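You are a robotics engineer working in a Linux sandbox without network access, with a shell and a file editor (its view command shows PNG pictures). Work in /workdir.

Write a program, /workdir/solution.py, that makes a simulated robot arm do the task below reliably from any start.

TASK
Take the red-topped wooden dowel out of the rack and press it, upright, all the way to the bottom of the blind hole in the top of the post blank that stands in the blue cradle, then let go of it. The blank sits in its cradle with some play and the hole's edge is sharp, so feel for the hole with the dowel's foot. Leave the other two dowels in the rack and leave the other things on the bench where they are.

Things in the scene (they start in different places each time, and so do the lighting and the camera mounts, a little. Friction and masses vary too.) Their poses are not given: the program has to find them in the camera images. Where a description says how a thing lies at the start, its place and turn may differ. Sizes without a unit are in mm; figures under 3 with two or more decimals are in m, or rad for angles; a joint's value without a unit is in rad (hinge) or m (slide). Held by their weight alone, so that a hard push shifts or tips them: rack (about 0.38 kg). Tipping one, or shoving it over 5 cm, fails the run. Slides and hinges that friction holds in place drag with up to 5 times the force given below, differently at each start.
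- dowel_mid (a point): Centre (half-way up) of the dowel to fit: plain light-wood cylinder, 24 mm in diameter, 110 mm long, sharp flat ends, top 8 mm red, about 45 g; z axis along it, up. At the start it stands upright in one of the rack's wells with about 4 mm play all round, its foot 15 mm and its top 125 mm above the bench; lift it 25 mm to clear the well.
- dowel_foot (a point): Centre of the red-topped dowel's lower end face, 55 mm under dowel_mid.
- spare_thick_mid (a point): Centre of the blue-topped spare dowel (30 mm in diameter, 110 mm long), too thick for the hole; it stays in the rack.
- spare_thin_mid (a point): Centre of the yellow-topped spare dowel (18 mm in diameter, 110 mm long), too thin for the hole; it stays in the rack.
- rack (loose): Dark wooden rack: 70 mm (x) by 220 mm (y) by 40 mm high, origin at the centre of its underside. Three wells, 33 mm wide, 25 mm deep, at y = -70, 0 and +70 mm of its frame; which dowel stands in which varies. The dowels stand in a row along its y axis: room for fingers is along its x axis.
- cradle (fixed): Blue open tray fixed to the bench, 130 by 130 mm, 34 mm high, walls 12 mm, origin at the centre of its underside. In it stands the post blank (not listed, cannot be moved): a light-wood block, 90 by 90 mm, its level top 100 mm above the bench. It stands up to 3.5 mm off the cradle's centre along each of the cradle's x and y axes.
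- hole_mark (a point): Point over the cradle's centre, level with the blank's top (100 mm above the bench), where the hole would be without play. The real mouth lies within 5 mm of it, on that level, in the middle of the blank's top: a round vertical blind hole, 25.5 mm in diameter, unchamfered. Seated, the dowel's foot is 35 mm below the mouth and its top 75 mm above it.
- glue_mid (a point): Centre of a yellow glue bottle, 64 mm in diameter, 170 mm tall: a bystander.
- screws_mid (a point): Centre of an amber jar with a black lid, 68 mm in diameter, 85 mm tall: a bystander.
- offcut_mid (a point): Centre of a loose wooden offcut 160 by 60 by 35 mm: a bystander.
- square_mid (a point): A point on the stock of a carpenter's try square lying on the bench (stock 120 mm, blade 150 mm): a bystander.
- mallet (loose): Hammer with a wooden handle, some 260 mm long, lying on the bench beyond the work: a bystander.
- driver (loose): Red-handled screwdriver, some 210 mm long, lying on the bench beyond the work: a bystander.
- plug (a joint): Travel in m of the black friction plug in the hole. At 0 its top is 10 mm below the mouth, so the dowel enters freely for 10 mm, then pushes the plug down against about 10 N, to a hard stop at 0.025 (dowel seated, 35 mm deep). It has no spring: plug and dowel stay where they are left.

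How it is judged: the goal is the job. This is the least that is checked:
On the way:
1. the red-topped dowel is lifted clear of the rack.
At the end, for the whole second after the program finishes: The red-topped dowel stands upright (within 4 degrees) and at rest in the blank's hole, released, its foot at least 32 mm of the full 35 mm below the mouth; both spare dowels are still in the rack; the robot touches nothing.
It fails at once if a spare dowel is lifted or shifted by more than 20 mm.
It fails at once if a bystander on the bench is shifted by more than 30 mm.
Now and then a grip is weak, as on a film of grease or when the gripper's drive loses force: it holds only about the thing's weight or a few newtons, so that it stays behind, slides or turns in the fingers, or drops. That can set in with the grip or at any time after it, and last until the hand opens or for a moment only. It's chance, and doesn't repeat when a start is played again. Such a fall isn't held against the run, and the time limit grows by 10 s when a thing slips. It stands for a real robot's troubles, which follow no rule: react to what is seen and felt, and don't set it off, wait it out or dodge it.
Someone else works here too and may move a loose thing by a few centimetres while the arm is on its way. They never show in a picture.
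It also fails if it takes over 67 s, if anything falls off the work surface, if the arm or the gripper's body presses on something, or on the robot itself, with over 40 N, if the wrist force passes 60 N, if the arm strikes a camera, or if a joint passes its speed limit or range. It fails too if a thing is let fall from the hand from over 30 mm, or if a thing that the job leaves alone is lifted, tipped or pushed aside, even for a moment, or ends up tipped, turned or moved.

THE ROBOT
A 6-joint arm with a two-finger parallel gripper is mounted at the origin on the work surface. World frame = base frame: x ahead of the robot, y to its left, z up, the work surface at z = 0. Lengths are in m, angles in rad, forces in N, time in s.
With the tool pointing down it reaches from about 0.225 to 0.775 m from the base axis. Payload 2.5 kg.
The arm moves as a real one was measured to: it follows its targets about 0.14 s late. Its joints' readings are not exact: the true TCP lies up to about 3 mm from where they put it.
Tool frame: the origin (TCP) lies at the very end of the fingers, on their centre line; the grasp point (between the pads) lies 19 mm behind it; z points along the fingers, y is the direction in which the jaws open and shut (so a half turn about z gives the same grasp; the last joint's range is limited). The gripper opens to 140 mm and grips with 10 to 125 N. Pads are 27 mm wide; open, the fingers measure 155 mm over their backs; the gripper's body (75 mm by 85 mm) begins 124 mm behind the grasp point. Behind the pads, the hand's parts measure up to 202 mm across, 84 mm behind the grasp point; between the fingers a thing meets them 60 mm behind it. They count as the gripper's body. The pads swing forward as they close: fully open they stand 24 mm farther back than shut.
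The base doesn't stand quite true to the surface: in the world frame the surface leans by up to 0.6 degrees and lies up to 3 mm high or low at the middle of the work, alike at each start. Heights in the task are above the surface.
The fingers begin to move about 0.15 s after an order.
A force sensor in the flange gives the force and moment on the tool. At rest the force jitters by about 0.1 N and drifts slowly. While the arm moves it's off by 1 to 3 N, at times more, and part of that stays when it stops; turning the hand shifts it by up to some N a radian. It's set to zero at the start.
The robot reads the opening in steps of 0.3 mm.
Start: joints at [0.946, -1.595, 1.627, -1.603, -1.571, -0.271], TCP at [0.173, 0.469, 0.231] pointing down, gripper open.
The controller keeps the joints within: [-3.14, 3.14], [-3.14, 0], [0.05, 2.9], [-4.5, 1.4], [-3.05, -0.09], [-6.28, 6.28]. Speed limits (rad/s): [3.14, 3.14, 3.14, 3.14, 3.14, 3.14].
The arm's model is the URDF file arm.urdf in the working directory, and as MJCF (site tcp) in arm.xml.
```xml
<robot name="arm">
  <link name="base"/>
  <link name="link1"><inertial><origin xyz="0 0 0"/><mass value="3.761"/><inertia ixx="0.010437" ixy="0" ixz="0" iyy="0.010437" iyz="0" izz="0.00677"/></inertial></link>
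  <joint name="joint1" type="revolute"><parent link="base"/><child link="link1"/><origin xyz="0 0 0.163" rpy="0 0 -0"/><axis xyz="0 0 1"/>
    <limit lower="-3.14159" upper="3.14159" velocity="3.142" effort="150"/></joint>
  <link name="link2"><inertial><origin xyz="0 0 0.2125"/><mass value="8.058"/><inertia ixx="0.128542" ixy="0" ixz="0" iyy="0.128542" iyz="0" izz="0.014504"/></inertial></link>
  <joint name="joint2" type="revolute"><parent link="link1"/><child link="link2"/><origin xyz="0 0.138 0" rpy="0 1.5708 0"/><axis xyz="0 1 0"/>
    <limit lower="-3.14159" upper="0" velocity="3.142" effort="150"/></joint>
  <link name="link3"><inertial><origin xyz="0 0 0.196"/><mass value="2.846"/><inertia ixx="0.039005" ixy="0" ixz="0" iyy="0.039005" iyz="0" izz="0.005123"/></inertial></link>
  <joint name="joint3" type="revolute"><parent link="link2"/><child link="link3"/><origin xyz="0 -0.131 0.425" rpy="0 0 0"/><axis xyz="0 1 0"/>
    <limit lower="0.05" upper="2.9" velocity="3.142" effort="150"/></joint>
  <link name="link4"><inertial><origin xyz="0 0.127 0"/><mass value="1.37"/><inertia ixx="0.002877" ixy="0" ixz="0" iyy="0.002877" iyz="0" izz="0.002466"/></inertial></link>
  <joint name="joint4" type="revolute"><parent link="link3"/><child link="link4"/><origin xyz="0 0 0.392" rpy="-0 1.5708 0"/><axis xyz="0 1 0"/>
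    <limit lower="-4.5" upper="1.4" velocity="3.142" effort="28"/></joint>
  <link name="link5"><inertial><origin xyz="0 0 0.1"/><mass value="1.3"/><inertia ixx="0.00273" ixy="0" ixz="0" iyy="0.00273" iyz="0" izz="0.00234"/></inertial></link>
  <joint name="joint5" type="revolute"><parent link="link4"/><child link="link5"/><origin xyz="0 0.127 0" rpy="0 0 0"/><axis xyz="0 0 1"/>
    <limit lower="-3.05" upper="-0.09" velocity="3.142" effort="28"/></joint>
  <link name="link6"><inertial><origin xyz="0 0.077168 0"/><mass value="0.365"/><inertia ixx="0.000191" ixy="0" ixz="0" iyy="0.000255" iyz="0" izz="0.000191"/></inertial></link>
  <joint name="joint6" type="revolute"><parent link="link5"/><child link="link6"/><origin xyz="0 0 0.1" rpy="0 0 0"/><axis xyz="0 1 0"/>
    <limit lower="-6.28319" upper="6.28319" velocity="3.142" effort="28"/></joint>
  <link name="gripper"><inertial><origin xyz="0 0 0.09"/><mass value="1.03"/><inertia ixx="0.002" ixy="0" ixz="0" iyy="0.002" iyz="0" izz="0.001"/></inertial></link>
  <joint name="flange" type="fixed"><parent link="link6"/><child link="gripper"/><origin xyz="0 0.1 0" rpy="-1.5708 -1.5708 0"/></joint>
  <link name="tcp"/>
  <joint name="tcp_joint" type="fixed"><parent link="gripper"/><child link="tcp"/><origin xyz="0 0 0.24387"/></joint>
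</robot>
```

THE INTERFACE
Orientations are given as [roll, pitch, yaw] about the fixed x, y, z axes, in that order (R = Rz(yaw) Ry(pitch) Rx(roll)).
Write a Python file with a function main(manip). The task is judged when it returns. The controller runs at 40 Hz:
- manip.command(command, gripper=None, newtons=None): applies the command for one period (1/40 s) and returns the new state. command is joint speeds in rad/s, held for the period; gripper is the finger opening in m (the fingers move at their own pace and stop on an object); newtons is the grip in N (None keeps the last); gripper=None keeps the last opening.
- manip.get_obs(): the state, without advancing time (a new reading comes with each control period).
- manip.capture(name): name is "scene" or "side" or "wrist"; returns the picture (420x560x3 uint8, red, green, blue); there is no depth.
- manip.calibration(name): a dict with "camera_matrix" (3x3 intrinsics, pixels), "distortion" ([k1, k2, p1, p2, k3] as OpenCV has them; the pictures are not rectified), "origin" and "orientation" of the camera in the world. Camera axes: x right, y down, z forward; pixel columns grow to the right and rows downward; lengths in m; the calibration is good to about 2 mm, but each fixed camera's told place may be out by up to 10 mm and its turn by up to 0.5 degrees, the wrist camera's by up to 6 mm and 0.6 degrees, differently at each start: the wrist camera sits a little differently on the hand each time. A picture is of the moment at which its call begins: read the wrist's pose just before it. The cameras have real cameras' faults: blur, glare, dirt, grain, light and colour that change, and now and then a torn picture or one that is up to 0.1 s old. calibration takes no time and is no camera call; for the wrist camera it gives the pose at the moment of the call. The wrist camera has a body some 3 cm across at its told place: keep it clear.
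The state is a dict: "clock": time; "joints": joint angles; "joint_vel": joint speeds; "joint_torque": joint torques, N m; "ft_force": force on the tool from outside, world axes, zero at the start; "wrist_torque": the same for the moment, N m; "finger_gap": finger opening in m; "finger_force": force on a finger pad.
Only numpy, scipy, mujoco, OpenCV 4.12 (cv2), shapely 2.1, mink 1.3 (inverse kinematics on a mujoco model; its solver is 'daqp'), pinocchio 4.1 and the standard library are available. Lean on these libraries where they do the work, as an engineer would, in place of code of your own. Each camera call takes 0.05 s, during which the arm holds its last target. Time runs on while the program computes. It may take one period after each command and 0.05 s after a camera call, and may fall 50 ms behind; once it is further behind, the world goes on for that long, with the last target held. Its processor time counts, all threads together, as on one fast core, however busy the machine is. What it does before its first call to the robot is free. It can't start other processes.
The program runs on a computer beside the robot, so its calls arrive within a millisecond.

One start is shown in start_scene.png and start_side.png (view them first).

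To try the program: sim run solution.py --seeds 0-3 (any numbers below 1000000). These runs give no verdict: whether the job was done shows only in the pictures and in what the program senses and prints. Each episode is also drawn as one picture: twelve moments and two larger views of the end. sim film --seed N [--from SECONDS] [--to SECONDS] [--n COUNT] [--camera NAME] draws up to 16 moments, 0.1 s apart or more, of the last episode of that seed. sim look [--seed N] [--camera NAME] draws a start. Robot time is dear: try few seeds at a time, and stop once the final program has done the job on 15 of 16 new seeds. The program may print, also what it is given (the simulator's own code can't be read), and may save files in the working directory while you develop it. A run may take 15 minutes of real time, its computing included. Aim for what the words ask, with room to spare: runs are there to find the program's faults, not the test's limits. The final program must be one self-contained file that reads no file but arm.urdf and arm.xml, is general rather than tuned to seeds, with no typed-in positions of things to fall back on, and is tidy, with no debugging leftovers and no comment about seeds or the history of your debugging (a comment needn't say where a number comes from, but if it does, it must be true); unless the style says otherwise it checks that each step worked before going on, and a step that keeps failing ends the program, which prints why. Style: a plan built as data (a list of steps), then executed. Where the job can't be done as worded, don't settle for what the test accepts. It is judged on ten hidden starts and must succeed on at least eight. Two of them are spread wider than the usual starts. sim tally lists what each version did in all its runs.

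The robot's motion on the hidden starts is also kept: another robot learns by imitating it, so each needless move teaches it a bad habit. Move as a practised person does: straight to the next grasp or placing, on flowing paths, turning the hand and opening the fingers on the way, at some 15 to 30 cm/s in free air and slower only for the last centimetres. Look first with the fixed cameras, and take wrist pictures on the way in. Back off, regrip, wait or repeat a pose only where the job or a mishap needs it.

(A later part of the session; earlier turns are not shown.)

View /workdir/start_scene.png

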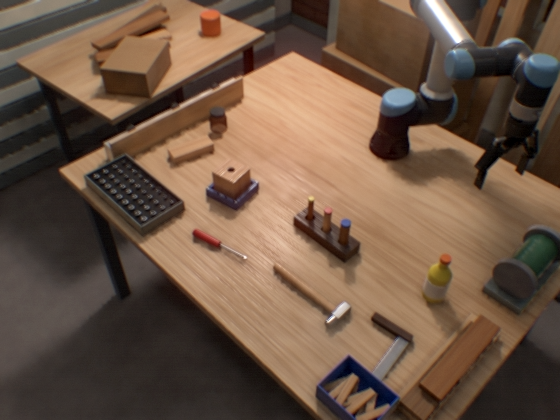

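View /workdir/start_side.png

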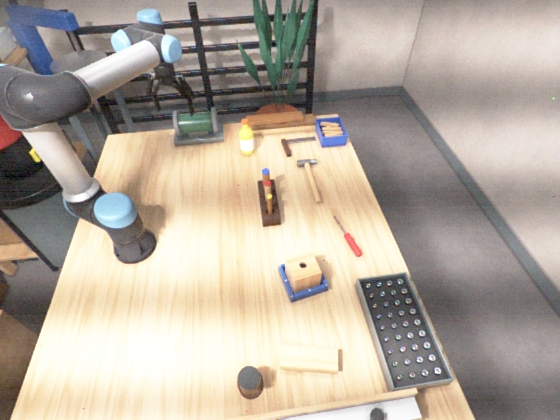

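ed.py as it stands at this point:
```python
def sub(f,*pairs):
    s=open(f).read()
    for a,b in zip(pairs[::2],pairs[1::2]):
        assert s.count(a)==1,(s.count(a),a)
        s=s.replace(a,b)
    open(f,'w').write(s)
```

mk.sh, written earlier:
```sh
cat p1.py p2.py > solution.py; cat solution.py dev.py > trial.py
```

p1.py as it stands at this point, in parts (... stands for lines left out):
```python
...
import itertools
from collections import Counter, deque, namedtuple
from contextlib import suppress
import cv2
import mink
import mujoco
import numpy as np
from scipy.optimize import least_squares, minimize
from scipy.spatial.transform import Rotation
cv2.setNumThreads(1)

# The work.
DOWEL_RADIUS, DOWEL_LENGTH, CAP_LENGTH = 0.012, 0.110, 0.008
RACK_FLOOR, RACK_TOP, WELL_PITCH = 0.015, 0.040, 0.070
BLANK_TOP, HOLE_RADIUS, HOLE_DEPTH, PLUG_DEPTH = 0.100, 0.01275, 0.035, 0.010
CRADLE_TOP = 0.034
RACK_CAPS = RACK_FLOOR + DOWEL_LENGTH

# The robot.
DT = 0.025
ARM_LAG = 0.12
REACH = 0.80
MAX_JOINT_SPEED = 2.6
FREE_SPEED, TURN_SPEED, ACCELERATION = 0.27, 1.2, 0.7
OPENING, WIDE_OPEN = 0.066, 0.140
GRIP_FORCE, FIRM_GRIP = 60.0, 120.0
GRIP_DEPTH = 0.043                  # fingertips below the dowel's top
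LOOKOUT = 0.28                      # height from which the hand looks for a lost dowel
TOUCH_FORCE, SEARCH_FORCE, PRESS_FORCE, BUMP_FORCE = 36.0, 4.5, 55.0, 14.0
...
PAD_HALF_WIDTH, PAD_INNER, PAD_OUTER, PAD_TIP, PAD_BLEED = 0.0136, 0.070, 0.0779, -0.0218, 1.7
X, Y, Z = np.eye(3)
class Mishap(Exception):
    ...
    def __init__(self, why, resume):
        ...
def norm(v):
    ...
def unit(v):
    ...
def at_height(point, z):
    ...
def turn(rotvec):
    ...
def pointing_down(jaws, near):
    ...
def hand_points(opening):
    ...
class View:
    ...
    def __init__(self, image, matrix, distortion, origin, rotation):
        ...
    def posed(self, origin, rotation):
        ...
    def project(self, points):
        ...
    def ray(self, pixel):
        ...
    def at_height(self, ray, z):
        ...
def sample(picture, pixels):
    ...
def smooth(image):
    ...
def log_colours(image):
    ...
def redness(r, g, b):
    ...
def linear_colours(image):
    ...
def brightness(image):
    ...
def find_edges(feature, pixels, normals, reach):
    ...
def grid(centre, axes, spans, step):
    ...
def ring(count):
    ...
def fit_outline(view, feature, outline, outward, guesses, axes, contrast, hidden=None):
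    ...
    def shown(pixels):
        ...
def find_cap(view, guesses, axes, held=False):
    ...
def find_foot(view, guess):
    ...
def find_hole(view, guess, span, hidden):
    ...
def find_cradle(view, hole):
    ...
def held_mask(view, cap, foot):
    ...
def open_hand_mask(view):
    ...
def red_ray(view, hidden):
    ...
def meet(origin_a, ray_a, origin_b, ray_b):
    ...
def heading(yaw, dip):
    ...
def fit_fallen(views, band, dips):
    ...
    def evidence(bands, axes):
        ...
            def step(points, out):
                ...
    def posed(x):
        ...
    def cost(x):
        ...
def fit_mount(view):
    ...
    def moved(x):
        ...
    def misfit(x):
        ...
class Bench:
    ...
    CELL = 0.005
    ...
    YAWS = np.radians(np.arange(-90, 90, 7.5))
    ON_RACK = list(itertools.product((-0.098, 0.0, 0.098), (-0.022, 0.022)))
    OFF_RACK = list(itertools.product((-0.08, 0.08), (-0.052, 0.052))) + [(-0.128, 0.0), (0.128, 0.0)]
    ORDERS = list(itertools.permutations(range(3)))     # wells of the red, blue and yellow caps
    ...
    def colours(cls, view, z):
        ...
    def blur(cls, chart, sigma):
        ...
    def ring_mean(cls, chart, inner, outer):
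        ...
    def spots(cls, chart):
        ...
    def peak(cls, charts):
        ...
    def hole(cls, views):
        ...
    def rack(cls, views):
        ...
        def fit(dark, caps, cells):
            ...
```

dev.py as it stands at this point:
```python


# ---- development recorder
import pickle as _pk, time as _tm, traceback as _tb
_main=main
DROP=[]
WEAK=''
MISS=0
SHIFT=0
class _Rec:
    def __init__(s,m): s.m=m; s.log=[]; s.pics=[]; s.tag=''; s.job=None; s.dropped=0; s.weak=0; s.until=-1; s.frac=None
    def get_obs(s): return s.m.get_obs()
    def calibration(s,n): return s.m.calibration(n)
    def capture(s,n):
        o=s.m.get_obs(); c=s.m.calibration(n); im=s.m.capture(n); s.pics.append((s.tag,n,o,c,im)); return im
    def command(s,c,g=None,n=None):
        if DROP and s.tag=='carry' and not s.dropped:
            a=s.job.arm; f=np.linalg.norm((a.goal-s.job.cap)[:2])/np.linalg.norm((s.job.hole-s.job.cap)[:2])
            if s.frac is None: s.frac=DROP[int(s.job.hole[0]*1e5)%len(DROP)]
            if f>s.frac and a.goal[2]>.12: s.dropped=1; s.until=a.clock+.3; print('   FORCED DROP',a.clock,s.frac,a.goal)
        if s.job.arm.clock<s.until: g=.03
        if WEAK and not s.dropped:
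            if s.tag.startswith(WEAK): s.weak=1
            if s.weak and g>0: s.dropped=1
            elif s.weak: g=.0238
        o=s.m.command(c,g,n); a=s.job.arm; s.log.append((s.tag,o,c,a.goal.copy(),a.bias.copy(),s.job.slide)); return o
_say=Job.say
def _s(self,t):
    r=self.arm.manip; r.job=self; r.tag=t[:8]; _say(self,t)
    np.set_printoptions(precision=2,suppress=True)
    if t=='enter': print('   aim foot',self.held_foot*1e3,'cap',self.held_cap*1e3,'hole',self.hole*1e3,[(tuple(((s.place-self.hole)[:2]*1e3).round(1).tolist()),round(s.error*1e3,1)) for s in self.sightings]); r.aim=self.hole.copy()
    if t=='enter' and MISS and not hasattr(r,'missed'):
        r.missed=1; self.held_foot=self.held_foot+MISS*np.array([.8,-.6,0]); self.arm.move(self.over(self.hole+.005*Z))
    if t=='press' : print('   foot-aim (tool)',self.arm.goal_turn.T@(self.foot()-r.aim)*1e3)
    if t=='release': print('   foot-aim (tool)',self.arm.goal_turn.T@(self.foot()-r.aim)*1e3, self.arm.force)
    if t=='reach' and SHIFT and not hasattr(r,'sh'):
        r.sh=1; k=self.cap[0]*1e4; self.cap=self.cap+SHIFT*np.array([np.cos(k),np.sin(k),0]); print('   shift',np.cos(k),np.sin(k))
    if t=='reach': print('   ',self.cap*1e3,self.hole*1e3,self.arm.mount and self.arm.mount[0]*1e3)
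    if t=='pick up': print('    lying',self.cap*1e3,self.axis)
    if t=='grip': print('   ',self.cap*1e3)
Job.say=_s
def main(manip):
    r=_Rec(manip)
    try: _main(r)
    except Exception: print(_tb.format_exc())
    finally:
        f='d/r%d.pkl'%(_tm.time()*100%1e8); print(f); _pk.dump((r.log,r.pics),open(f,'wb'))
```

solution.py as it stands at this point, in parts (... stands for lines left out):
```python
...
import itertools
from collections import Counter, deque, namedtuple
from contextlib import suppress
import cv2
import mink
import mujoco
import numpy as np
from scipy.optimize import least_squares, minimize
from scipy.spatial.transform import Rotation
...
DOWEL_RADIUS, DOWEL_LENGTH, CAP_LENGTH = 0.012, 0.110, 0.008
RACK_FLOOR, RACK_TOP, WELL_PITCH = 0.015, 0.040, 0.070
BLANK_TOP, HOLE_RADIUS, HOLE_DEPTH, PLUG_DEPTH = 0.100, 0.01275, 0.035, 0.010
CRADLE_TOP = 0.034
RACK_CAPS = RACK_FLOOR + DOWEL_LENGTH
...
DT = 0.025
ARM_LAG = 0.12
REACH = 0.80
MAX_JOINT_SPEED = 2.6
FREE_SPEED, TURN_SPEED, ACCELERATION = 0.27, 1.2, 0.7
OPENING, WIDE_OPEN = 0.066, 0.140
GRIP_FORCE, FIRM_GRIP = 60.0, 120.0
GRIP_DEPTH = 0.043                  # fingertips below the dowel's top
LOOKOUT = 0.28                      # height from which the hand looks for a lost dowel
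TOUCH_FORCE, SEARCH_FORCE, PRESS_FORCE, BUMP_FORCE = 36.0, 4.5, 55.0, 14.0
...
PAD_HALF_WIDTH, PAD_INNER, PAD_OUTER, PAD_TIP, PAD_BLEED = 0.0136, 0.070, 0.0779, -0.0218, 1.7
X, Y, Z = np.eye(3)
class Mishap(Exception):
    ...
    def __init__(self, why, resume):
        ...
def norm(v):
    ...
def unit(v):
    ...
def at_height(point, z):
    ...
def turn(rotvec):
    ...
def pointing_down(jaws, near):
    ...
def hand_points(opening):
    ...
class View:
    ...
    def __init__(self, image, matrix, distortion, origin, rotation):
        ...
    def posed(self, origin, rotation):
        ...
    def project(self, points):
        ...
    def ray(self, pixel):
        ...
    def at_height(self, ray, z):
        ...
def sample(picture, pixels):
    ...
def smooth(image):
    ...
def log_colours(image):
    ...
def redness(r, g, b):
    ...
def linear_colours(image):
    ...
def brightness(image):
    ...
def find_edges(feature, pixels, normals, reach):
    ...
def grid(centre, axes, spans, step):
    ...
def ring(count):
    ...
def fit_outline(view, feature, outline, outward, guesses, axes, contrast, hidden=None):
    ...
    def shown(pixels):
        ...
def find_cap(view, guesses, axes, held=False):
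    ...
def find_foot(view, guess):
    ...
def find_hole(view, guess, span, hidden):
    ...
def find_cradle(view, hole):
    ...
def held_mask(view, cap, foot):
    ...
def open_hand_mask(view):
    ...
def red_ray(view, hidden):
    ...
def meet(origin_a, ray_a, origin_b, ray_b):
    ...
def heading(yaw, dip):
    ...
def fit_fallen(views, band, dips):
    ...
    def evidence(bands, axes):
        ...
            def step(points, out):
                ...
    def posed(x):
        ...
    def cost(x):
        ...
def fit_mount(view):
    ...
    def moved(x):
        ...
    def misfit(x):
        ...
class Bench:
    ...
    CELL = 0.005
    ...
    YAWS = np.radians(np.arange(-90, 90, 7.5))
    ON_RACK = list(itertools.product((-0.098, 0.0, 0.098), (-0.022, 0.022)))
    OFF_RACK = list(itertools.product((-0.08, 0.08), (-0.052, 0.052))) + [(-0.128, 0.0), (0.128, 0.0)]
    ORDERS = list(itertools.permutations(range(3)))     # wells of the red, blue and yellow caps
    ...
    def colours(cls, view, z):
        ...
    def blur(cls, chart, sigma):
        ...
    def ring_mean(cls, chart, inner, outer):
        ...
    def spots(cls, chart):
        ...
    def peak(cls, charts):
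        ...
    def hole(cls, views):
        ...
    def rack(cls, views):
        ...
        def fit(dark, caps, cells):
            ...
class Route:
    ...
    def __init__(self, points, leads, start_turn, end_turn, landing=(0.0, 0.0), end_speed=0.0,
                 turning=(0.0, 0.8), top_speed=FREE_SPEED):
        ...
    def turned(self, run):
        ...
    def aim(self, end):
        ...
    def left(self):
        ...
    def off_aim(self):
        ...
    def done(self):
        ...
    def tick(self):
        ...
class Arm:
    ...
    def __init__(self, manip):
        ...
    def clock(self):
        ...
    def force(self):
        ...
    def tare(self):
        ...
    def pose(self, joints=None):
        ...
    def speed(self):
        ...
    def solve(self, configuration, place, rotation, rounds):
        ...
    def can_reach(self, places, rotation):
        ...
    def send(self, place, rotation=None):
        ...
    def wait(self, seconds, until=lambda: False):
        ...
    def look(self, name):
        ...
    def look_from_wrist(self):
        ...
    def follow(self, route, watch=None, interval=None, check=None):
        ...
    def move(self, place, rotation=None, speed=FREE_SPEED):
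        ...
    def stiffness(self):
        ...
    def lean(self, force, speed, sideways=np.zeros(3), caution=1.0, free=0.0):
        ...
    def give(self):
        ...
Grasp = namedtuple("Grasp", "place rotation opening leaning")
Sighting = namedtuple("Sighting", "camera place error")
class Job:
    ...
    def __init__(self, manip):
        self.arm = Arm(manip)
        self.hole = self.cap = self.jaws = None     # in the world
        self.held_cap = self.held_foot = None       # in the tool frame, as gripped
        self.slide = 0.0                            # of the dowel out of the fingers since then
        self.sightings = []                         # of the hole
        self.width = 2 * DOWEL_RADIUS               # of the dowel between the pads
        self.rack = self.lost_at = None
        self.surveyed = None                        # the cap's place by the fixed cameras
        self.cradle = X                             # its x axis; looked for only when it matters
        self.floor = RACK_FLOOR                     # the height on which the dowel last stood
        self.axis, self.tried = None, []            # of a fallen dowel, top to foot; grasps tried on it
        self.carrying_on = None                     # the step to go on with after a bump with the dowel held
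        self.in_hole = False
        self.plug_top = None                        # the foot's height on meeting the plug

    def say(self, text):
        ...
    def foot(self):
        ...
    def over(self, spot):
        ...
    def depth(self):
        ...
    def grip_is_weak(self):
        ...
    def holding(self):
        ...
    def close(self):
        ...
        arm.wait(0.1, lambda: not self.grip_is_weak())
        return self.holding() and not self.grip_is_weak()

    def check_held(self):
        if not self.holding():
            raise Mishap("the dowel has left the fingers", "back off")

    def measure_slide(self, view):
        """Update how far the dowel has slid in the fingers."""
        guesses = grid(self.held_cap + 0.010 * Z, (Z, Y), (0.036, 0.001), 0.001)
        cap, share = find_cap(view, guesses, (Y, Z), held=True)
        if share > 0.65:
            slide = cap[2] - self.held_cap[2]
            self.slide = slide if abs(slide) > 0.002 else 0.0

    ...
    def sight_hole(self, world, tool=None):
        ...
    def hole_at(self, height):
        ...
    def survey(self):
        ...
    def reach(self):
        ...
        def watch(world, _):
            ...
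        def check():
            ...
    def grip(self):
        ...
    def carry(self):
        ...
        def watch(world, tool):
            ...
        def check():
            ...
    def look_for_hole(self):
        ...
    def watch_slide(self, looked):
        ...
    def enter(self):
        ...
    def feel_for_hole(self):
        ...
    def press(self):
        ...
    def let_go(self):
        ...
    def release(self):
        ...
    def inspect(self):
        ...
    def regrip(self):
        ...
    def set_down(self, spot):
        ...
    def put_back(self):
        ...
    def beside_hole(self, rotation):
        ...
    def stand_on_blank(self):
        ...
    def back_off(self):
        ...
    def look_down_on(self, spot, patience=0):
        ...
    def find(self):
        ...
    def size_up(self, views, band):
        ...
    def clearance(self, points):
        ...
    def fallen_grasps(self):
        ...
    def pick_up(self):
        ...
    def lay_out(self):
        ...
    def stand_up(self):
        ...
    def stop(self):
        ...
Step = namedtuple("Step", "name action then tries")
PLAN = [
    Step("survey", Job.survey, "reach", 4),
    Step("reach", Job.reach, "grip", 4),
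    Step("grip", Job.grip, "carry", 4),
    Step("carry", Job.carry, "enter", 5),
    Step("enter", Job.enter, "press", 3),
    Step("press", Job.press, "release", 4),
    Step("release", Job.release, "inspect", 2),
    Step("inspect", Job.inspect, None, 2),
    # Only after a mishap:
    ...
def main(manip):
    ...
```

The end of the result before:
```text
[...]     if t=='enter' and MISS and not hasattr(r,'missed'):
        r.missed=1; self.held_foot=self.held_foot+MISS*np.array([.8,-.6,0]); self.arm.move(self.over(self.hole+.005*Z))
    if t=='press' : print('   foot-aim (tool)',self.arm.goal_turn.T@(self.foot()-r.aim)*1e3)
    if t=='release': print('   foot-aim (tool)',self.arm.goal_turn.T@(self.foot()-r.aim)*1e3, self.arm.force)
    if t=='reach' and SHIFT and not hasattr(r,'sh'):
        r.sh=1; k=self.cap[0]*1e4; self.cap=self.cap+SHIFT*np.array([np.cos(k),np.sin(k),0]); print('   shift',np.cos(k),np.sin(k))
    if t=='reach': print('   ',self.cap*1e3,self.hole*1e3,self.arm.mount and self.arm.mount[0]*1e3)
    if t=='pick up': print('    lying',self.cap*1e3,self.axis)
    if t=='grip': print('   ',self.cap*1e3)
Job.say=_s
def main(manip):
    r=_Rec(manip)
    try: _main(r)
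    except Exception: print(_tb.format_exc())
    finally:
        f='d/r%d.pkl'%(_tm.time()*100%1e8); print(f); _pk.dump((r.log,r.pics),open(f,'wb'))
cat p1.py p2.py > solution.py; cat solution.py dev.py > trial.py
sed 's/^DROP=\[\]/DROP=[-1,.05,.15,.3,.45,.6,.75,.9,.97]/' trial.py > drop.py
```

```bash
cd /workdir && sed -n 305,548p p2.py
```

```text

    # The steps.

    def survey(self):
        """Calibrate the wrist camera on the fingers, and find the rack and the hole roughly."""
        arm = self.arm
        if arm.mount is None and arm.state["finger_gap"] > WIDE_OPEN - 0.001:
            view = fit_mount(arm.look_from_wrist()[1]) or fit_mount(arm.look_from_wrist()[1])
            arm.mount = view and (view.origin, view.rotation)
        views = [arm.look("scene"), arm.look("side")]
        hole, rack = Bench.hole(views), Bench.rack(views)
        if hole is None or rack is None:
            raise Mishap("the rack or the blank can't be made out", "survey")
        self.hole = self.hole if self.sightings else hole
        self.rack, row, self.cap = rack
        self.surveyed, self.floor = self.cap, RACK_FLOOR
        self.jaws = np.cross(row, Z)

    def reach(self):
        """Fly to the standing dowel and down round it, following its cap with the wrist camera."""
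        arm, seen = self.arm, []
        grasp = self.cap - GRIP_DEPTH * Z
        level = max(self.cap[2] + 0.085, 0.21)
        route = Route([arm.goal, at_height(grasp, level), grasp], [(0.13, 0.065)], arm.goal_turn,
                      pointing_down(self.jaws, arm.goal_turn), landing=(GRIP_DEPTH + 0.03, 0.13),
                      turning=(0.0, 0.75))
        gate = route.gate = GRIP_DEPTH + 0.010
        deadline = arm.clock + route.length / FREE_SPEED + 4.0

        def watch(world, _):
            span = 0.012 if route.left < gate - 0.005 else 0.08
            cap, share = find_cap(world, grid(self.cap, (X, Y), (span, span), 0.003), (X, Y))
            if share > 0.7:
                seen.append((arm.clock, cap))
                if self.floor == RACK_FLOOR:
                    self.rack = self.rack + cap - self.cap
                self.cap = cap
                route.aim(cap - GRIP_DEPTH * Z)

        def check():
            if route.left < gate - 0.005:
                return
            unseen = arm.clock - seen[-1][0] if seen else np.inf
            steady = len(seen) > 1 and unseen < 0.35 and norm(seen[-1][1] - seen[-2][1]) < 0.004
            arm.hand = (OPENING if unseen < 0.7 else WIDE_OPEN, GRIP_FORCE)     # wide fingers hide less
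            ready = steady and route.off_aim < 0.004 and arm.state["finger_gap"] < 0.11
            route.gate = 0.0 if ready else gate
            if arm.clock > deadline:
                raise Mishap("the wrist camera doesn't find the dowel's cap", "back off")

        arm.follow(route, watch, lambda: 0.19 if 0.035 < route.left < 0.19 else np.inf, check)
        if self.surveyed is not None and not self.sightings and norm(self.cap - self.surveyed) < 0.025:
            self.hole = self.hole + 0.6 * (self.cap - self.surveyed)    # the fixed cameras err alike at both
        self.surveyed = None

    def grip(self):
        """Close on the standing dowel and note where it sits in the hand."""
        arm = self.arm
        firm = self.close()
        if not self.holding():
            arm.hand = (OPENING, GRIP_FORCE)
            arm.wait(0.3)
            raise Mishap("the fingers didn't close on the dowel", "back off")
        place, rotation = arm.pose()
        expected = rotation.T @ (self.cap - place)
        guesses = grid(expected, (X, Y), (0.008, 0.005), 0.001)
        cap, share = find_cap(arm.look_from_wrist()[1], guesses, (X, Y), held=True)
        self.held_cap = cap if share > 0.65 else expected
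        self.held_foot = self.held_cap + DOWEL_LENGTH * Z
        self.slide, self.carrying_on = 0.0, "look for hole"
        if not firm:
            raise Mishap("the grip feels weak", "regrip")
        return "press" if self.in_hole else None

    def carry(self):
        """Lift the dowel and bring it to just above the hole, sighting its foot and the hole on the way."""
        arm, feet = self.arm, []
        start, hover = arm.goal, 0.006 * Z
        end = self.over(self.hole + hover)
        level = end[2] + 0.064
        route = Route([start, at_height(start, level), at_height(end, level), end],
                      [(min(0.075, level - start[2] - 0.035), 0.075), (0.07, 0.03)], arm.goal_turn,
                      arm.goal_turn, landing=(0.06, 0.07), end_speed=0.012)
        deadline = arm.clock + route.length / FREE_SPEED + 3.0

        def watch(world, tool):
            self.measure_slide(tool)
            if route.run < 0.16 and self.foot()[2] > RACK_TOP + 0.015 and not self.slide:
                foot, share = find_foot(tool, self.held_foot)
                if share > 0.85:
                    feet.append(foot)
                    self.held_foot = np.median(feet, 0)
            if route.left < 0.16:
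                self.sight_hole(world, tool)
            if route.run > route.length / 2 or self.slide:
                peek = 0.012 if route.left < 0.045 and not self.sightings else 0.0      # round the dowel
                route.aim(self.over(self.hole + hover - peek * arm.goal_turn[:, 0]))

        def check():
            self.check_held()
            if (self.slide or self.grip_is_weak()) and norm((arm.goal - start)[:2]) < 0.004:
                raise Mishap("the grip is giving way", "put back")
            route.gate = 0.025 if not self.sightings else 0.006 if route.off_aim > 0.002 else 0.0
            if arm.clock > deadline and not self.sightings:
                raise Mishap("the wrist camera doesn't find the hole", "look for hole")

        arm.follow(route, watch, lambda: 0.13 if route.left < 0.12 or 0.05 < route.run < 0.15 else 0.3, check)

    def look_for_hole(self):
        """Rise and step back so that the dowel hides none of the hole, then come in again."""
        arm = self.arm
        arm.move(self.over(self.hole + 0.06 * Z - 0.03 * arm.goal_turn[:, 0]))
        arm.wait(0.3)
        for _ in range(3):
            self.sight_hole(*arm.look_from_wrist())
        if not self.sightings:
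            raise Mishap("the hole can't be seen", "look for hole")
        end = self.over(self.hole + 0.006 * Z)
        arm.follow(Route([arm.goal, end + 0.03 * Z, end], [(0.03, 0.02)], arm.goal_turn, arm.goal_turn))

    def watch_slide(self, looked):
        """Look at the held dowel now and then; returns when that was last done."""
        self.check_held()
        if self.arm.clock - looked < 0.35:
            return looked
        before = self.slide
        self.measure_slide(self.arm.look_from_wrist()[1])
        if self.slide > before + 0.001 and self.plug_top is not None:
            self.plug_top -= self.slide - before        # it can only have slid out before it met the plug
        if self.slide < before - 0.001:
            self.in_hole, foot = self.depth() > PLUG_DEPTH / 2, self.foot()[2]
            self.plug_top = max(foot, self.plug_top or foot) if self.in_hole else None
            raise Mishap("the dowel slides in the fingers", "regrip" if self.in_hole else "stand on blank")
        return self.arm.clock

    def enter(self):
        """Lower the foot into the hole as far as the plug; if it lands on the rim, feel for the hole."""
        arm = self.arm
        arm.tare()
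        looked, deadline, found = arm.clock, arm.clock + 18.0, False
        while not (arm.force[2] > 3.0 and self.depth() > PLUG_DEPTH / 2):
            if arm.force[2] > 3.0 and not found:
                self.feel_for_hole()
                found, looked = True, -np.inf
            elif self.depth() > PLUG_DEPTH + 0.012 or arm.clock > deadline:
                raise Mishap("the foot meets no plug", "stand on blank")
            depth = self.depth()
            sideways = 0.3 * at_height(self.over(self.hole) - arm.goal, 0.0) if depth < -0.002 else arm.give()
            arm.lean(TOUCH_FORCE, 0.025, sideways, 0.5 if depth > 0.004 else 1.0, max(-depth - 0.003, 0.0))
            looked = self.watch_slide(looked)
        self.in_hole, self.plug_top = True, self.foot()[2]
        return "regrip" if self.slide > 0.015 else None

    def feel_for_hole(self):
        """Slide the lightly pressed foot along a widening spiral until it sinks in."""
        arm = self.arm
        self.say("landed on the rim, feeling for the hole")
        self.hole = self.hole_at(self.foot()[2])
        centre, angle, looked = self.over(self.hole), 0.0, arm.clock
        pitch, pace, walled = 0.001 / (2 * np.pi), 0.007, 0
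        while self.depth() < 0.0012:
            radius = pitch * angle
            if walled > 40:         # held from all sides: this is the plug, and the foot is in already
                self.hole = self.hole + PLUG_DEPTH * Z
                return
            if self.grip_is_weak():
                raise Mishap("the grip is too weak to feel with", "stand on blank")
            if radius > 0.0048:
                raise Mishap("the foot doesn't find the hole", "stand on blank")
            spot = centre + radius * (np.cos(angle) * X + np.sin(angle) * Y)
            step = at_height(spot - arm.goal, 0.0)
            if norm(arm.force[:2]) > 5.0:
                arm.lean(SEARCH_FORCE, 0.01, arm.give())
                angle, walled = angle + 0.15, walled + 1
            elif arm.force[2] < 0.35 * SEARCH_FORCE:
                arm.lean(1.5 * SEARCH_FORCE, 0.01, arm.give())
            else:
                arm.lean(SEARCH_FORCE, 0.01, unit(step) * min(norm(step), 1.2 * pace * DT))
                if norm(step) < 2 * pace * DT:
                    angle += pace * DT / max(radius, 0.0005)
            if arm.clock - looked > 0.7:
                looked = self.watch_slide(looked)
        if arm.force[2] > 0.5 * SEARCH_FORCE and norm(arm.force[:2]) < 3.0:
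            raise Mishap("the dowel gives way instead of sinking in", "stand on blank")

    def press(self):
        """Push the plug down to its stop."""
        arm = self.arm
        arm.hand = (0.0, FIRM_GRIP)
        stroke = HOLE_DEPTH - PLUG_DEPTH
        looked, deadline = arm.clock - 0.2, arm.clock + 20.0
        drags, heights = [], deque(maxlen=8)
        while True:
            travel = self.plug_top - self.foot()[2]
            sliding = 0.003 < travel < stroke - 0.005
            if sliding:
                drags.append(arm.force[2])
            elif travel > stroke - 0.002 and drags and arm.force[2] > np.median(drags) + 10.0:
                break
            arm.lean(PRESS_FORCE, 0.03, arm.give(), caution=0.3 if sliding else 1.0)
            heights.append(travel if arm.force[2] > PRESS_FORCE - 3.0 else np.nan)
            if len(heights) == heights.maxlen and np.ptp(heights) < 0.00012:
                if travel > stroke - 0.002:
                    break
                if np.ptp(heights) < 0.00003 and arm.force[2] > PRESS_FORCE - 1.0:
                    arm.send(at_height(arm.goal, arm.pose()[0][2] + 0.001))
                    if travel > 0.003:
                        raise Mishap("the dowel sticks short of the bottom", "regrip")
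                    self.hole, self.in_hole, self.plug_top = self.hole_at(self.foot()[2]), False, None
                    arm.wait(0.3)
                    raise Mishap("what seemed the plug is the rim", "enter")
            if arm.clock > deadline or travel > stroke + 0.012:
                raise Mishap("the dowel meets no stop", "regrip")
            looked = self.watch_slide(looked)
        arm.send(at_height(arm.goal, arm.settled_z))
        self.watch_slide(-np.inf)
        self.say(f"seated: the plug went down {travel * 1e3:.1f} mm against {np.median(drags or [0]):.0f} N")

    def let_go(self):
        """Take the load off and open the fingers."""
        arm = self.arm
        arm.hand = (min(self.width + 0.04, WIDE_OPEN), GRIP_FORCE)
        start, unloaded = arm.goal, arm.pose()[0]
        for share in np.linspace(0, 1, 5)[1:]:
            arm.send(at_height(start, start[2] + share * (unloaded[2] - start[2])))
        arm.wait(0.8, lambda: arm.state["finger_gap"] > self.width + 0.012)
        if self.holding():
            raise Mishap("the fingers don't open", "release")
        self.width = 2 * DOWEL_RADIUS

    def release(self):
        """Let go of the seated dowel and rise clear of it."""
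        arm = self.arm
        self.floor = self.foot()[2]
        self.cap = self.foot() + DOWEL_LENGTH * Z
        self.let_go()
        arm.move(at_height(arm.goal, self.cap[2] + 0.035))
        arm.wait(0.15)

    def inspect(self):
        """Check that the dowel stayed where it was pressed to."""
        for _ in range(3):
            world, _ = self.arm.look_from_wrist()
            cap, share = find_cap(world, grid(self.cap, (X, Y), (0.015, 0.015), 0.002), (X, Y))
```

```bash
cd /workdir && cat t10.py t8.py; ls -t d | wc -l
```

```text
from t8 import *
T=[]
for f in sorted(glob.glob('d/r*.pkl'))[-42:]:
    log,pics=pickle.load(open(f,'rb'))
    p,R=fk(pics[0][2]['joints']); v=V(*pics[0][3:]); mt=fit_mount(v.posed(R.T@(v.origin-p),R.T@v.rotation)); out=[]
    for tag,n,o,c,im in pics:
        if tag in('grip','carry') and len(out)<8 and o['finger_gap']<.0225:
            h=V(c,im).posed(mt.origin,mt.rotation); q,s=find_cap(h,grid(-.043*Z,(X,Y),(.008,.005),.001),(X,Y),True); out.append('%s%.1f(%.1f)'%(tag[0],q[0]*1e3,s))
            if '22115647' in f: T.append(np.vstack([im[170:340,190:310,::-1],cv2.cvtColor((redness(*linear_colours(h.image))*420).astype('u1')[170:340,190:310],cv2.COLOR_GRAY2BGR)]))
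    print(f,*out)
cv2.imwrite('m1.png',cv2.resize(np.hstack(T),None,fx=2,fy=2))
from solution import *
import pickle,glob,time,sys
np.set_printoptions(precision=1,suppress=True,linewidth=200)
m=mujoco.MjModel.from_xml_path('arm.xml');d=mujoco.MjData(m)
def fk(q):
    d.qpos[:]=q;mujoco.mj_kinematics(m,d);return d.site_xpos[0].copy(),d.site_xmat[0].reshape(3,3).copy()
def V(c,im): return View(smooth(im),c['camera_matrix'],c['distortion'],c['origin'],Rotation.from_euler('xyz',c['orientation']).as_matrix())
def ff(view,guess,feat,con):
    outward = ring(80)
    outward = outward[outward @ unit(at_height(view.origin - guess, 0.0)) > 0]
    return fit_outline(view, feat, DOWEL_RADIUS * outward, outward, grid(guess, (X, Y), (0.006, 0.002), 0.001), (X, Y), con)
T=[]
if __name__=='__main__':
  for f in sorted(glob.glob('d/r*.pkl')):
    log,pics=pickle.load(open(f,'rb'))
    p,R=fk(pics[0][2]['joints']); v=V(*pics[0][3:]); mt=fit_mount(v.posed(R.T@(v.origin-p),R.T@v.rotation)); cap=None; k=0
    if '1085' in f:
        im=cv2.resize(pics[0][4][...,::-1],None,fx=3,fy=3,interpolation=cv2.INTER_CUBIC)
        for s in(-1,1):
            for P in [(.0136,.07,-.0218),(-.0136,.07,-.0218),(.0136,.0779,-.0218),(.0136,.0779,-.06),(-.0136,.07,-.06)]: cv2.circle(im,tuple((mt.project(np.array(P)*[1,s,1])*3+1).astype(int)),3,(0,255,0),-1)
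        cv2.imwrite('m1.png',im[600:])
    for i,(tag,n,o,c,im) in enumerate(pics):
        if n!='wrist' or o['finger_gap']>.03: continue
        h=V(c,im).posed(mt.origin,mt.rotation);p,R=fk(o['joints'])
        if cap is None: cap,s=find_cap(h,grid(-.043*Z,(X,Y),(.008,.005),.001),(X,Y),True); print(f,cap*1e3,s)
        if p[2]>.105 and k<3:
            k+=1; r,g,b=cv2.split(cv2.log(h.image+6)); L=brightness(h.image); u=h.project(cap+.1*Z+.01*X).astype(int); 
            lin=h.image@np.float32([1,1,-1]); lin/=np.median(lin[u[1]-2:u[1]+8,u[0]-8:u[0]+8])
            o_=[ff(h,cap+.11*Z,F,C) for F,C in((cv2.log(L),.25),(r+g-b,.25),(lin,.15))]
            print('   z%.0f'%(p[2]*1e3),*['%s %.2f'%(q[:2]*1e3,s) for q,s in o_])
57
```

```bash
cd /workdir && cat > t11.py <<'E'
from t8 import *
for f in sorted(glob.glob('d/r*.pkl'),key=lambda f:__import__('os').path.getmtime(f))[-57:]:
    log,pics=pickle.load(open(f,'rb'))
    p,R=fk(pics[0][2]['joints']); v=V(*pics[0][3:]); mt=fit_mount(v.posed(R.T@(v.origin-p),R.T@v.rotation)); out=[]
    if mt is None: continue
    cap=None
    for tag,n,o,c,im in pics:
        if n!='wrist':continue
        h=V(c,im).posed(mt.origin,mt.rotation)
        if tag=='grip':
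            cap,s=find_cap(h,grid(-.043*Z,(X,Y),(.008,.005),.001),(X,Y),True); out=[]
        elif cap is not None and tag in('carry','enter','press','landed o'):
            q,s=find_cap(h,grid(cap+.01*Z,(Z,Y),(.036,.001),.001),(Y,Z),True)
            out.append((tag[0],'%.1f'%((q[2]-cap[2])*1e3) if s>.65 else '?'))
    print(f[3:-4],' | '.join(' '.join(v for t,v in out if t in k)[-70:] for k in('c','el','p')))
E
python t11.py
```

```text
21858466 0.3 -0.1 -0.1 -0.4 -0.4 -0.2 -0.1 -0.2 -0.8 -0.5 |  | 
21861625 -0.1 0.1 0.0 -0.2 -0.2 -0.2 -0.5 -0.3 -0.2 -0.1 -0.1 -0.1 0.0 0.1 | 0.0 0.1 0.1 0.1 0.0 0.0 -0.0 | 0.0 0.0 -0.0 -0.0 -0.0 0.2 0.2 0.2
21862504 0.4 0.5 0.1 -0.3 -0.5 -0.6 -0.6 -0.8 -0.8 -0.6 -0.5 -0.5 -0.4 | -0.5 -0.5 -0.5 -0.7 -0.7 -0.7 -0.7 | -0.6 -0.5 -0.6 -0.6 -0.5 -0.4 -0.5 -0.5
21880498 0.5 0.0 -0.0 0.1 0.1 0.3 0.4 0.5 0.1 0.1 0.2 0.4 0.5 | 0.6 0.5 0.4 | 0.4 0.4 0.4 0.4
21881085 0.7 1.1 3.0 1.6 1.5 1.5 1.5 1.3 1.5 1.6 1.6 | 1.7 1.7 1.8 1.7 | 2.0 1.8 1.9 1.9
21881426 0.1 0.1 0.6 -0.4 0.2 0.2 0.2 0.4 0.4 0.5 0.5 0.4 | 0.6 0.7 0.9 | 0.9 0.9 0.7
21881496 -0.0 0.1 -0.3 -0.0 -0.5 -0.4 -0.8 -0.9 -0.8 -0.8 -0.8 | -0.7 -0.5 -0.5 | -0.6 -0.3 -0.5 -0.3
21886673 0.1 0.3 0.4 0.4 0.0 -0.0 -0.1 0.1 -0.1 0.1 0.0 0.1 | 0.3 0.2 0.2 0.2 | 0.3 0.3 0.4 0.4
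21886684 0.7 1.3 1.8 2.1 2.1 2.1 2.0 2.1 2.0 2.2 2.2 2.3 2.3 2.3 | 2.4 2.4 2.5 2.5 | 2.7 2.7 2.8 2.8
21887836 0.1 0.7 0.7 0.4 0.5 0.4 0.2 0.4 0.6 0.7 0.7 0.8 | 1.0 1.0 1.0 | 1.2 0.8 0.9 0.9
21888810 0.4 0.9 1.2 1.4 1.5 1.6 1.6 1.5 1.7 1.7 1.8 | 1.8 1.9 1.9 1.7 | 6.6 6.6 7.0 6.6 6.8 7.2
21902521 0.7 0.9 1.4 0.9 ? |  | 
21903778 0.1 0.1 -0.1 -0.5 -0.6 -0.6 -0.6 -0.6 -0.6 -0.7 -0.6 -0.6 | -0.4 -0.5 -0.5 | -0.5 -0.8 -0.4 -0.4
21903996 0.8 1.0 1.8 1.3 1.2 1.1 1.2 1.2 0.9 0.9 0.8 0.9 0.9 | 0.8 1.0 0.8 1.0 | 1.2 0.9 1.2
21905001 0.7 0.4 1.1 1.4 1.1 0.8 0.9 0.8 0.9 0.6 0.8 0.3 5.6 2.1 |  | 
21907397 0.3 0.6 2.2 1.0 0.7 0.9 47.5 ? |  | 
21908258 0.5 0.9 1.3 0.8 1.0 1.1 1.0 0.9 1.1 1.1 1.2 | 1.4 1.4 1.4 1.4 | 1.1 1.0 0.8 1.0
21949020 0.3 0.5 2.3 0.9 |  | 
21949004 0.6 0.9 1.5 0.8 1.0 0.7 1.2 1.3 1.3 1.4 1.4 1.5 1.5 1.5 1.6 | 1.6 1.7 1.6 | 1.6 1.6 1.7 1.6
21949411 0.1 0.3 0.8 |  | 
21953589 0.3 -0.2 -0.0 -0.2 -0.1 6.4 |  | 
21966031 0.3 0.4 0.9 |  | 
21968790 -0.2 0.3 0.2 0.3 0.1 -0.2 -0.1 0.2 0.3 0.1 0.2 0.2 0.2 | 0.2 0.2 0.3 | 0.3 0.4 0.4 0.5 0.4
21969365 0.2 0.1 -0.0 0.0 0.0 0.1 0.1 | 0.0 -0.0 -0.0 | 0.2 0.3 0.4 0.4
21969497 0.1 -0.1 -0.2 -0.1 0.0 0.0 0.1 | -0.2 -0.3 | -0.4 -0.3 -0.2 -0.1
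21974490 0.7 0.5 0.4 0.3 0.3 0.5 0.5 | 0.4 0.4 0.5 | 0.9 0.9 1.2 0.9
21977799 ? 10.5 10.4 16.5 |  | 
22002545 -0.2 -0.2 -0.4 -0.3 -0.1 0.0 0.1 -0.1 | 0.0 0.1 | 0.3 0.4 0.6 0.3
22004214 0.7 0.5 0.1 0.3 0.3 0.4 0.3 | 0.5 0.6 0.7 | 1.0 1.1 1.0 1.0 1.0
22007781 0.1 0.1 0.3 0.2 0.2 0.1 -0.1 | 0.2 0.1 0.0 0.2 0.0 | 0.3 0.1 0.3 0.3
22023531  |  | -0.1 0.2 0.6 0.1 -0.1
22031662 0.0 -0.1 -0.3 -0.4 -0.3 -0.3 -0.3 | -0.2 -0.2 -0.2 | 0.0 0.1 0.1 0.1 0.0
22036364 0.3 0.7 1.3 0.8 0.7 0.8 0.9 1.0 1.1 1.2 1.2 | 1.2 1.2 1.2 1.3 1.3 | 1.4 1.3 1.3 1.3 1.1 1.2 1.1 1.2
22038917 -1.1 -0.9 -0.9 -0.6 -0.4 -0.3 -0.7 -0.6 -0.4 -0.4 -0.3 -0.3 -0.4 | -0.2 -0.3 -0.3 -0.3 -0.2 -0.2 -0.2 -0.3 -0.2 -0.3 | -0.3 -0.2 -0.2 -0.2 -0.3 -0.3 -0.4 -0.4
22046224 -0.1 0.1 0.7 0.5 -0.2 0.0 0.1 0.6 0.6 0.8 0.7 0.7 0.7 | 0.4 0.5 | -0.1 0.8 0.7 0.2
22046941 0.5 0.7 1.0 0.8 0.8 0.8 0.7 1.1 0.9 0.9 0.8 0.7 | 0.9 0.9 0.8 | 0.9 0.9 0.8 0.9 0.6
22046986 -0.1 -0.1 -0.4 -0.4 -0.2 -0.1 0.1 -0.0 0.2 0.3 -0.1 0.1 | 0.6 0.9 0.1 | 0.1 0.1 0.3 0.0
22049638 0.2 0.1 1.2 0.5 0.4 0.2 0.4 0.5 0.4 0.4 0.5 0.5 0.5 | 0.6 0.5 | 0.6 0.8 0.7 0.6
22050162 -0.6 -0.8 -1.2 -1.0 -1.4 -1.4 -1.2 -1.6 -1.5 -1.4 -1.5 | -1.5 -1.2 -1.2 -1.6 | -1.0 -0.9 -1.0 -1.3
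22051115 0.2 0.5 2.7 3.3 1.4 1.0 0.8 1.1 1.1 1.2 1.1 1.1 1.0 1.0 | 1.3 1.0 | 1.6 1.5 1.5 1.0
22051604 -0.6 -0.6 -0.7 -0.9 -1.1 -1.1 -1.1 -1.3 -1.1 -1.1 -1.1 -1.1 -0.9 -0.9 | -0.8 -0.9 -0.8 -0.8 | -0.5 -0.6 -0.7 -0.7 -0.5
22052780 0.3 0.6 1.2 0.8 0.9 1.0 1.1 0.9 0.7 1.0 1.0 1.0 1.0 | 0.9 1.0 | 1.1 1.1 1.2 1.1
22062369 -0.8 -0.6 -0.1 0.2 0.2 0.1 -0.3 0.6 0.5 0.3 -0.4 -0.4 -0.2 0.3 | 0.6 0.6 | 0.5 0.8 0.9 0.7
22062428 1.3 1.5 2.9 1.6 1.3 1.2 1.1 0.4 1.0 1.1 1.1 1.1 1.0 1.0 1.0 | 1.1 1.2 | 1.5 1.8 1.7 1.6
22062437 0.4 0.5 0.2 0.2 0.1 -0.2 0.1 0.4 0.5 0.5 0.6 0.7 | 0.7 0.7 0.7 | 1.0 1.0 1.0 1.1
22066248 1.1 1.3 2.9 2.5 2.5 2.5 2.8 2.6 2.5 2.2 1.9 2.0 2.0 1.7 1.9 | 1.9 2.4 | 2.9 2.9 2.7 2.8
22077147 -0.1 -0.1 -0.3 -0.3 -0.3 -0.3 -0.1 | 0.0 0.0 -0.0 | -0.0 0.1 0.1 0.1 -0.0
22084063 0.8 0.6 0.4 0.2 0.4 0.5 0.5 | 0.8 0.7 | 0.1 1.2 1.2 1.4
22084471 -0.1 -0.2 -0.4 -0.5 -0.5 -0.5 -0.5 | -0.3 -0.2 -0.2 | -0.1 -0.2 -0.2 -0.2 -0.1
22085203 0.1 -0.0 -0.2 -0.2 -0.1 -0.1 0.0 0.1 | 0.1 0.1 0.1 0.1 | 0.4 0.4 0.5 0.5
22086154 0.2 0.1 -0.0 -0.1 -0.1 -0.0 -0.1 | 0.1 0.1 | 0.3 0.2 0.3 0.3
22089140 0.2 0.3 0.3 0.1 -0.1 -0.0 -0.0 0.1 0.1 0.1 0.2 0.3 | 0.4 0.4 0.5 | 0.6 0.6 0.7 0.6
22115647 -0.3 1.4 2.3 1.4 ? 2.0 2.2 2.4 2.3 2.5 2.5 2.6 2.6 2.7 | 2.8 2.9 | 3.0 2.9 2.8 3.0 3.1 3.2 3.0 2.7
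```

```bash
cd /workdir && python - <<'E'
from ed import sub
sub('p1.py','''RACK_CAPS = RACK_FLOOR + DOWEL_LENGTH
''','''RACK_CAPS = RACK_FLOOR + DOWEL_LENGTH
RIM_DEPTH = 0.0065                  # a touch that seems shallower than this is the rim, not the plug
''')
sub('p2.py','''        self.sightings = []                         # of the hole
''','''        self.misread = 0.0                          # the part of a slide that is only seeming
        self.sightings = []                         # of the hole
''','''    def measure_slide(self, view):
        """Update how far the dowel has slid in the fingers."""
''','''    def measure_slide(self, view, at_hole=False):
        """Update how far the dowel has slid in the fingers.

        The cap's edge seems to shift with what lies behind it, so a small slide is believed
        only `at_hole`, where the background stays the same.
        """
''','''            slide = cap[2] - self.held_cap[2]
            self.slide = slide if abs(slide) > 0.002 else 0.0
''','''            reading = cap[2] - self.held_cap[2]
            if not at_hole:
                self.misread = reading if abs(reading) < 0.0045 else 0.0
            slide = reading - self.misread
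            self.slide = slide if abs(slide) > 0.002 else 0.0
''','''        self.slide, self.carrying_on = 0.0, "look for hole"
''','''        self.slide, self.misread, self.carrying_on = 0.0, 0.0, "look for hole"
''','''        self.measure_slide(self.arm.look_from_wrist()[1])
        if self.slide > before + 0.001 and''','''        self.measure_slide(self.arm.look_from_wrist()[1], at_hole=True)
        if self.slide > before + 0.0015 and''','''        if self.slide < before - 0.001:
            self.in_hole, foot = self.depth() > PLUG_DEPTH / 2,''','''        if self.slide < before - 0.0015:
            self.in_hole, foot = self.depth() > RIM_DEPTH,''','''arm.force[2] > 3.0 and self.depth() > PLUG_DEPTH / 2)''','''arm.force[2] > 3.0 and self.depth() > RIM_DEPTH)''')
sub('dev.py',"SHIFT=0\n","SHIFT=0\nDZ=0\n","    if t=='press' :","""    if t=='enter' and DZ and not hasattr(r,'dz'):
        r.dz=1; self.hole=self.hole+DZ*Z
    if t=='press' :""")
E
sh mk.sh; sed 's/^DZ=0/DZ=-.007/' trial.py > ta.py; sed "s/^WEAK=''/WEAK='enter'/" trial.py > tb.py
sim run trial.py --seeds 5005; sim run ta.py --seeds 5001-5002; sim run tb.py --seeds 5004
```

```text
seed 5005: ran (12.75 s, 0.05 s of it while the program computed)
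  peaks (forces smoothed over 0.04 s; joint_speed as a share of its limit): {'wrist_N': 24.69, 'joint_speed': 0.33}
  printed:
      0.0 s  survey
      0.0 s  reach
        [ 467.9 -182.1  125. ] [533.6 322.2 100. ] [  82.06   15.88 -221.96]
      3.9 s  grip
        [ 466.66 -169.76  125.  ]
      4.3 s  carry
      7.9 s  enter
       aim foot [ 0.46  0.02 67.2 ] cap [ -1.18   0.49 -42.8 ] hole [537.88 336.6  100.  ] [((-0.5, 1.3), 2.0), ((-0.2, 1.4), 1.4), ((-0.0, 0.4), 0.7), ((0.1, 0.3), 0.4), ((0.0, -0.1), 0.4), ((-0.1, -0.7), 0.6), ((0.0, -1.0), 1.0)]
      9.1 s  press
       foot-aim (tool) [ 0.11  0.18 12.81]
     10.2 s  seated: the plug went down 24.3 mm against 10 N
     10.2 s  release
       foot-aim (tool) [ 0.23  0.34 37.18] [-5.86 -1.56 26.38]
     11.4 s  inspect
     11.4 s  done
    d/r22134638.pkl
seed 5005 drawn, picture: /workdir/pics/film_74_5005.png
1 run
seed 5001: ran (14.72 s, 0.09 s of it while the program computed)
  peaks (forces smoothed over 0.04 s; joint_speed as a share of its limit): {'wrist_N': 25.44, 'joint_speed': 0.22}
  printed:
      0.0 s  survey
      0.0 s  reach
        [613.95 132.79 125.  ] [ 665.3  -155.61  100.  ] [  85.31   14.11 -225.96]
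      3.4 s  grip
        [610.97 140.74 125.  ]
      3.8 s  carry
      6.6 s  enter
       aim foot [ 0.68  0.15 67.2 ] cap [  0.7    0.16 -42.8 ] hole [ 668.24 -144.43  100.  ] [((0.3, 0.1), 0.7), ((0.0, 0.1), 0.4), ((-0.1, 0.0), 0.4), ((-0.1, -0.2), 0.5)]
      7.5 s  landed on the rim, feeling for the hole
     11.0 s  press
       foot-aim (tool) [-0.93 -1.27  8.72]
     12.2 s  seated: the plug went down 25.2 mm against 14 N
     12.2 s  release
       foot-aim (tool) [-0.45 -0.49 33.98] [-3.    2.53 28.65]
     13.4 s  inspect
     13.4 s  done
    d/r22139246.pkl
seed 5002: ran (20.33 s, 0.16 s of it while the program computed)
  peaks (forces smoothed over 0.04 s; joint_speed as a share of its limit): {'wrist_N': 26.13, 'joint_speed': 0.33}
  printed:
      0.0 s  survey
      0.0 s  reach
        [ 536.07 -267.06  125.  ] [569.04 256.16 100.  ] [  83.52   15.27 -227.23]
      4.4 s  grip
        [ 531.78 -260.48  125.  ]
      4.8 s  carry
      5.0 s  carry: the grip is giving way
      5.0 s  put back
      6.9 s  regrip
      7.6 s  grip
        [ 532.03 -261.    125.  ]
      8.0 s  carry
     11.7 s  enter
       aim foot [ 0.15  0.71 67.25] cap [  0.13  -0.32 -42.75] hole [564.88 258.69 100.  ] [((-0.8, 2.2), 2.1), ((-0.5, 1.0), 1.5), ((-0.1, 0.6), 0.8), ((0.1, 0.1), 0.5), ((0.0, 0.0), 0.4), ((-0.1, -0.5), 0.5), ((-0.0, -1.2), 1.0)]
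     12.8 s  landed on the rim, feeling for the hole
     16.7 s  press
       foot-aim (tool) [-1.18 -1.02 13.23]
     17.8 s  seated: the plug went down 24.1 mm against 13 N
     17.8 s  release
       foot-aim (tool) [-0.89 -0.35 37.36] [-3.51 -0.43 28.64]
     19.0 s  inspect
     19.0 s  done
    d/r22141385.pkl
seed 5001 drawn, picture: /workdir/pics/film_76_5001.png
seed 5002 drawn, picture: /workdir/pics/film_76_5002.png
2 run
seed 5004: ran (12.62 s, 0.05 s of it while the program computed)
  peaks (forces smoothed over 0.04 s; joint_speed as a share of its limit): {'wrist_N': 28.33, 'joint_speed': 0.36}
  printed:
      0.0 s  survey
      0.0 s  reach
        [434.27 185.78 125.  ] [ 468.64 -224.54  100.  ] [  85.82   15.38 -220.45]
      2.7 s  grip
        [420.38 180.93 125.  ]
      3.0 s  carry
      6.3 s  enter
       aim foot [-0.67 -0.05 67.18] cap [  0.12  -0.01 -42.82] hole [ 461.95 -226.81  100.  ] [((-0.3, -0.7), 0.8), ((-0.1, 0.1), 0.4), ((0.1, 0.2), 0.4), ((0.1, -1.2), 1.0)]
      7.5 s  press
       foot-aim (tool) [-0.06  0.04  8.73]
      7.6 s  press: the dowel slides in the fingers
      7.6 s  regrip
      8.2 s  grip
        [ 461.82 -225.99  202.06]
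      8.7 s  press
       foot-aim (tool) [0.93 0.25 7.94]
     10.1 s  seated: the plug went down 25.1 mm against 13 N
     10.1 s  release
       foot-aim (tool) [ 0.42  0.48 33.15] [-4.52  2.47 29.63]
     11.3 s  inspect
     11.3 s  done
    d/r22144896.pkl
seed 5004 drawn, picture: /workdir/pics/film_77_5004.png
1 run
```

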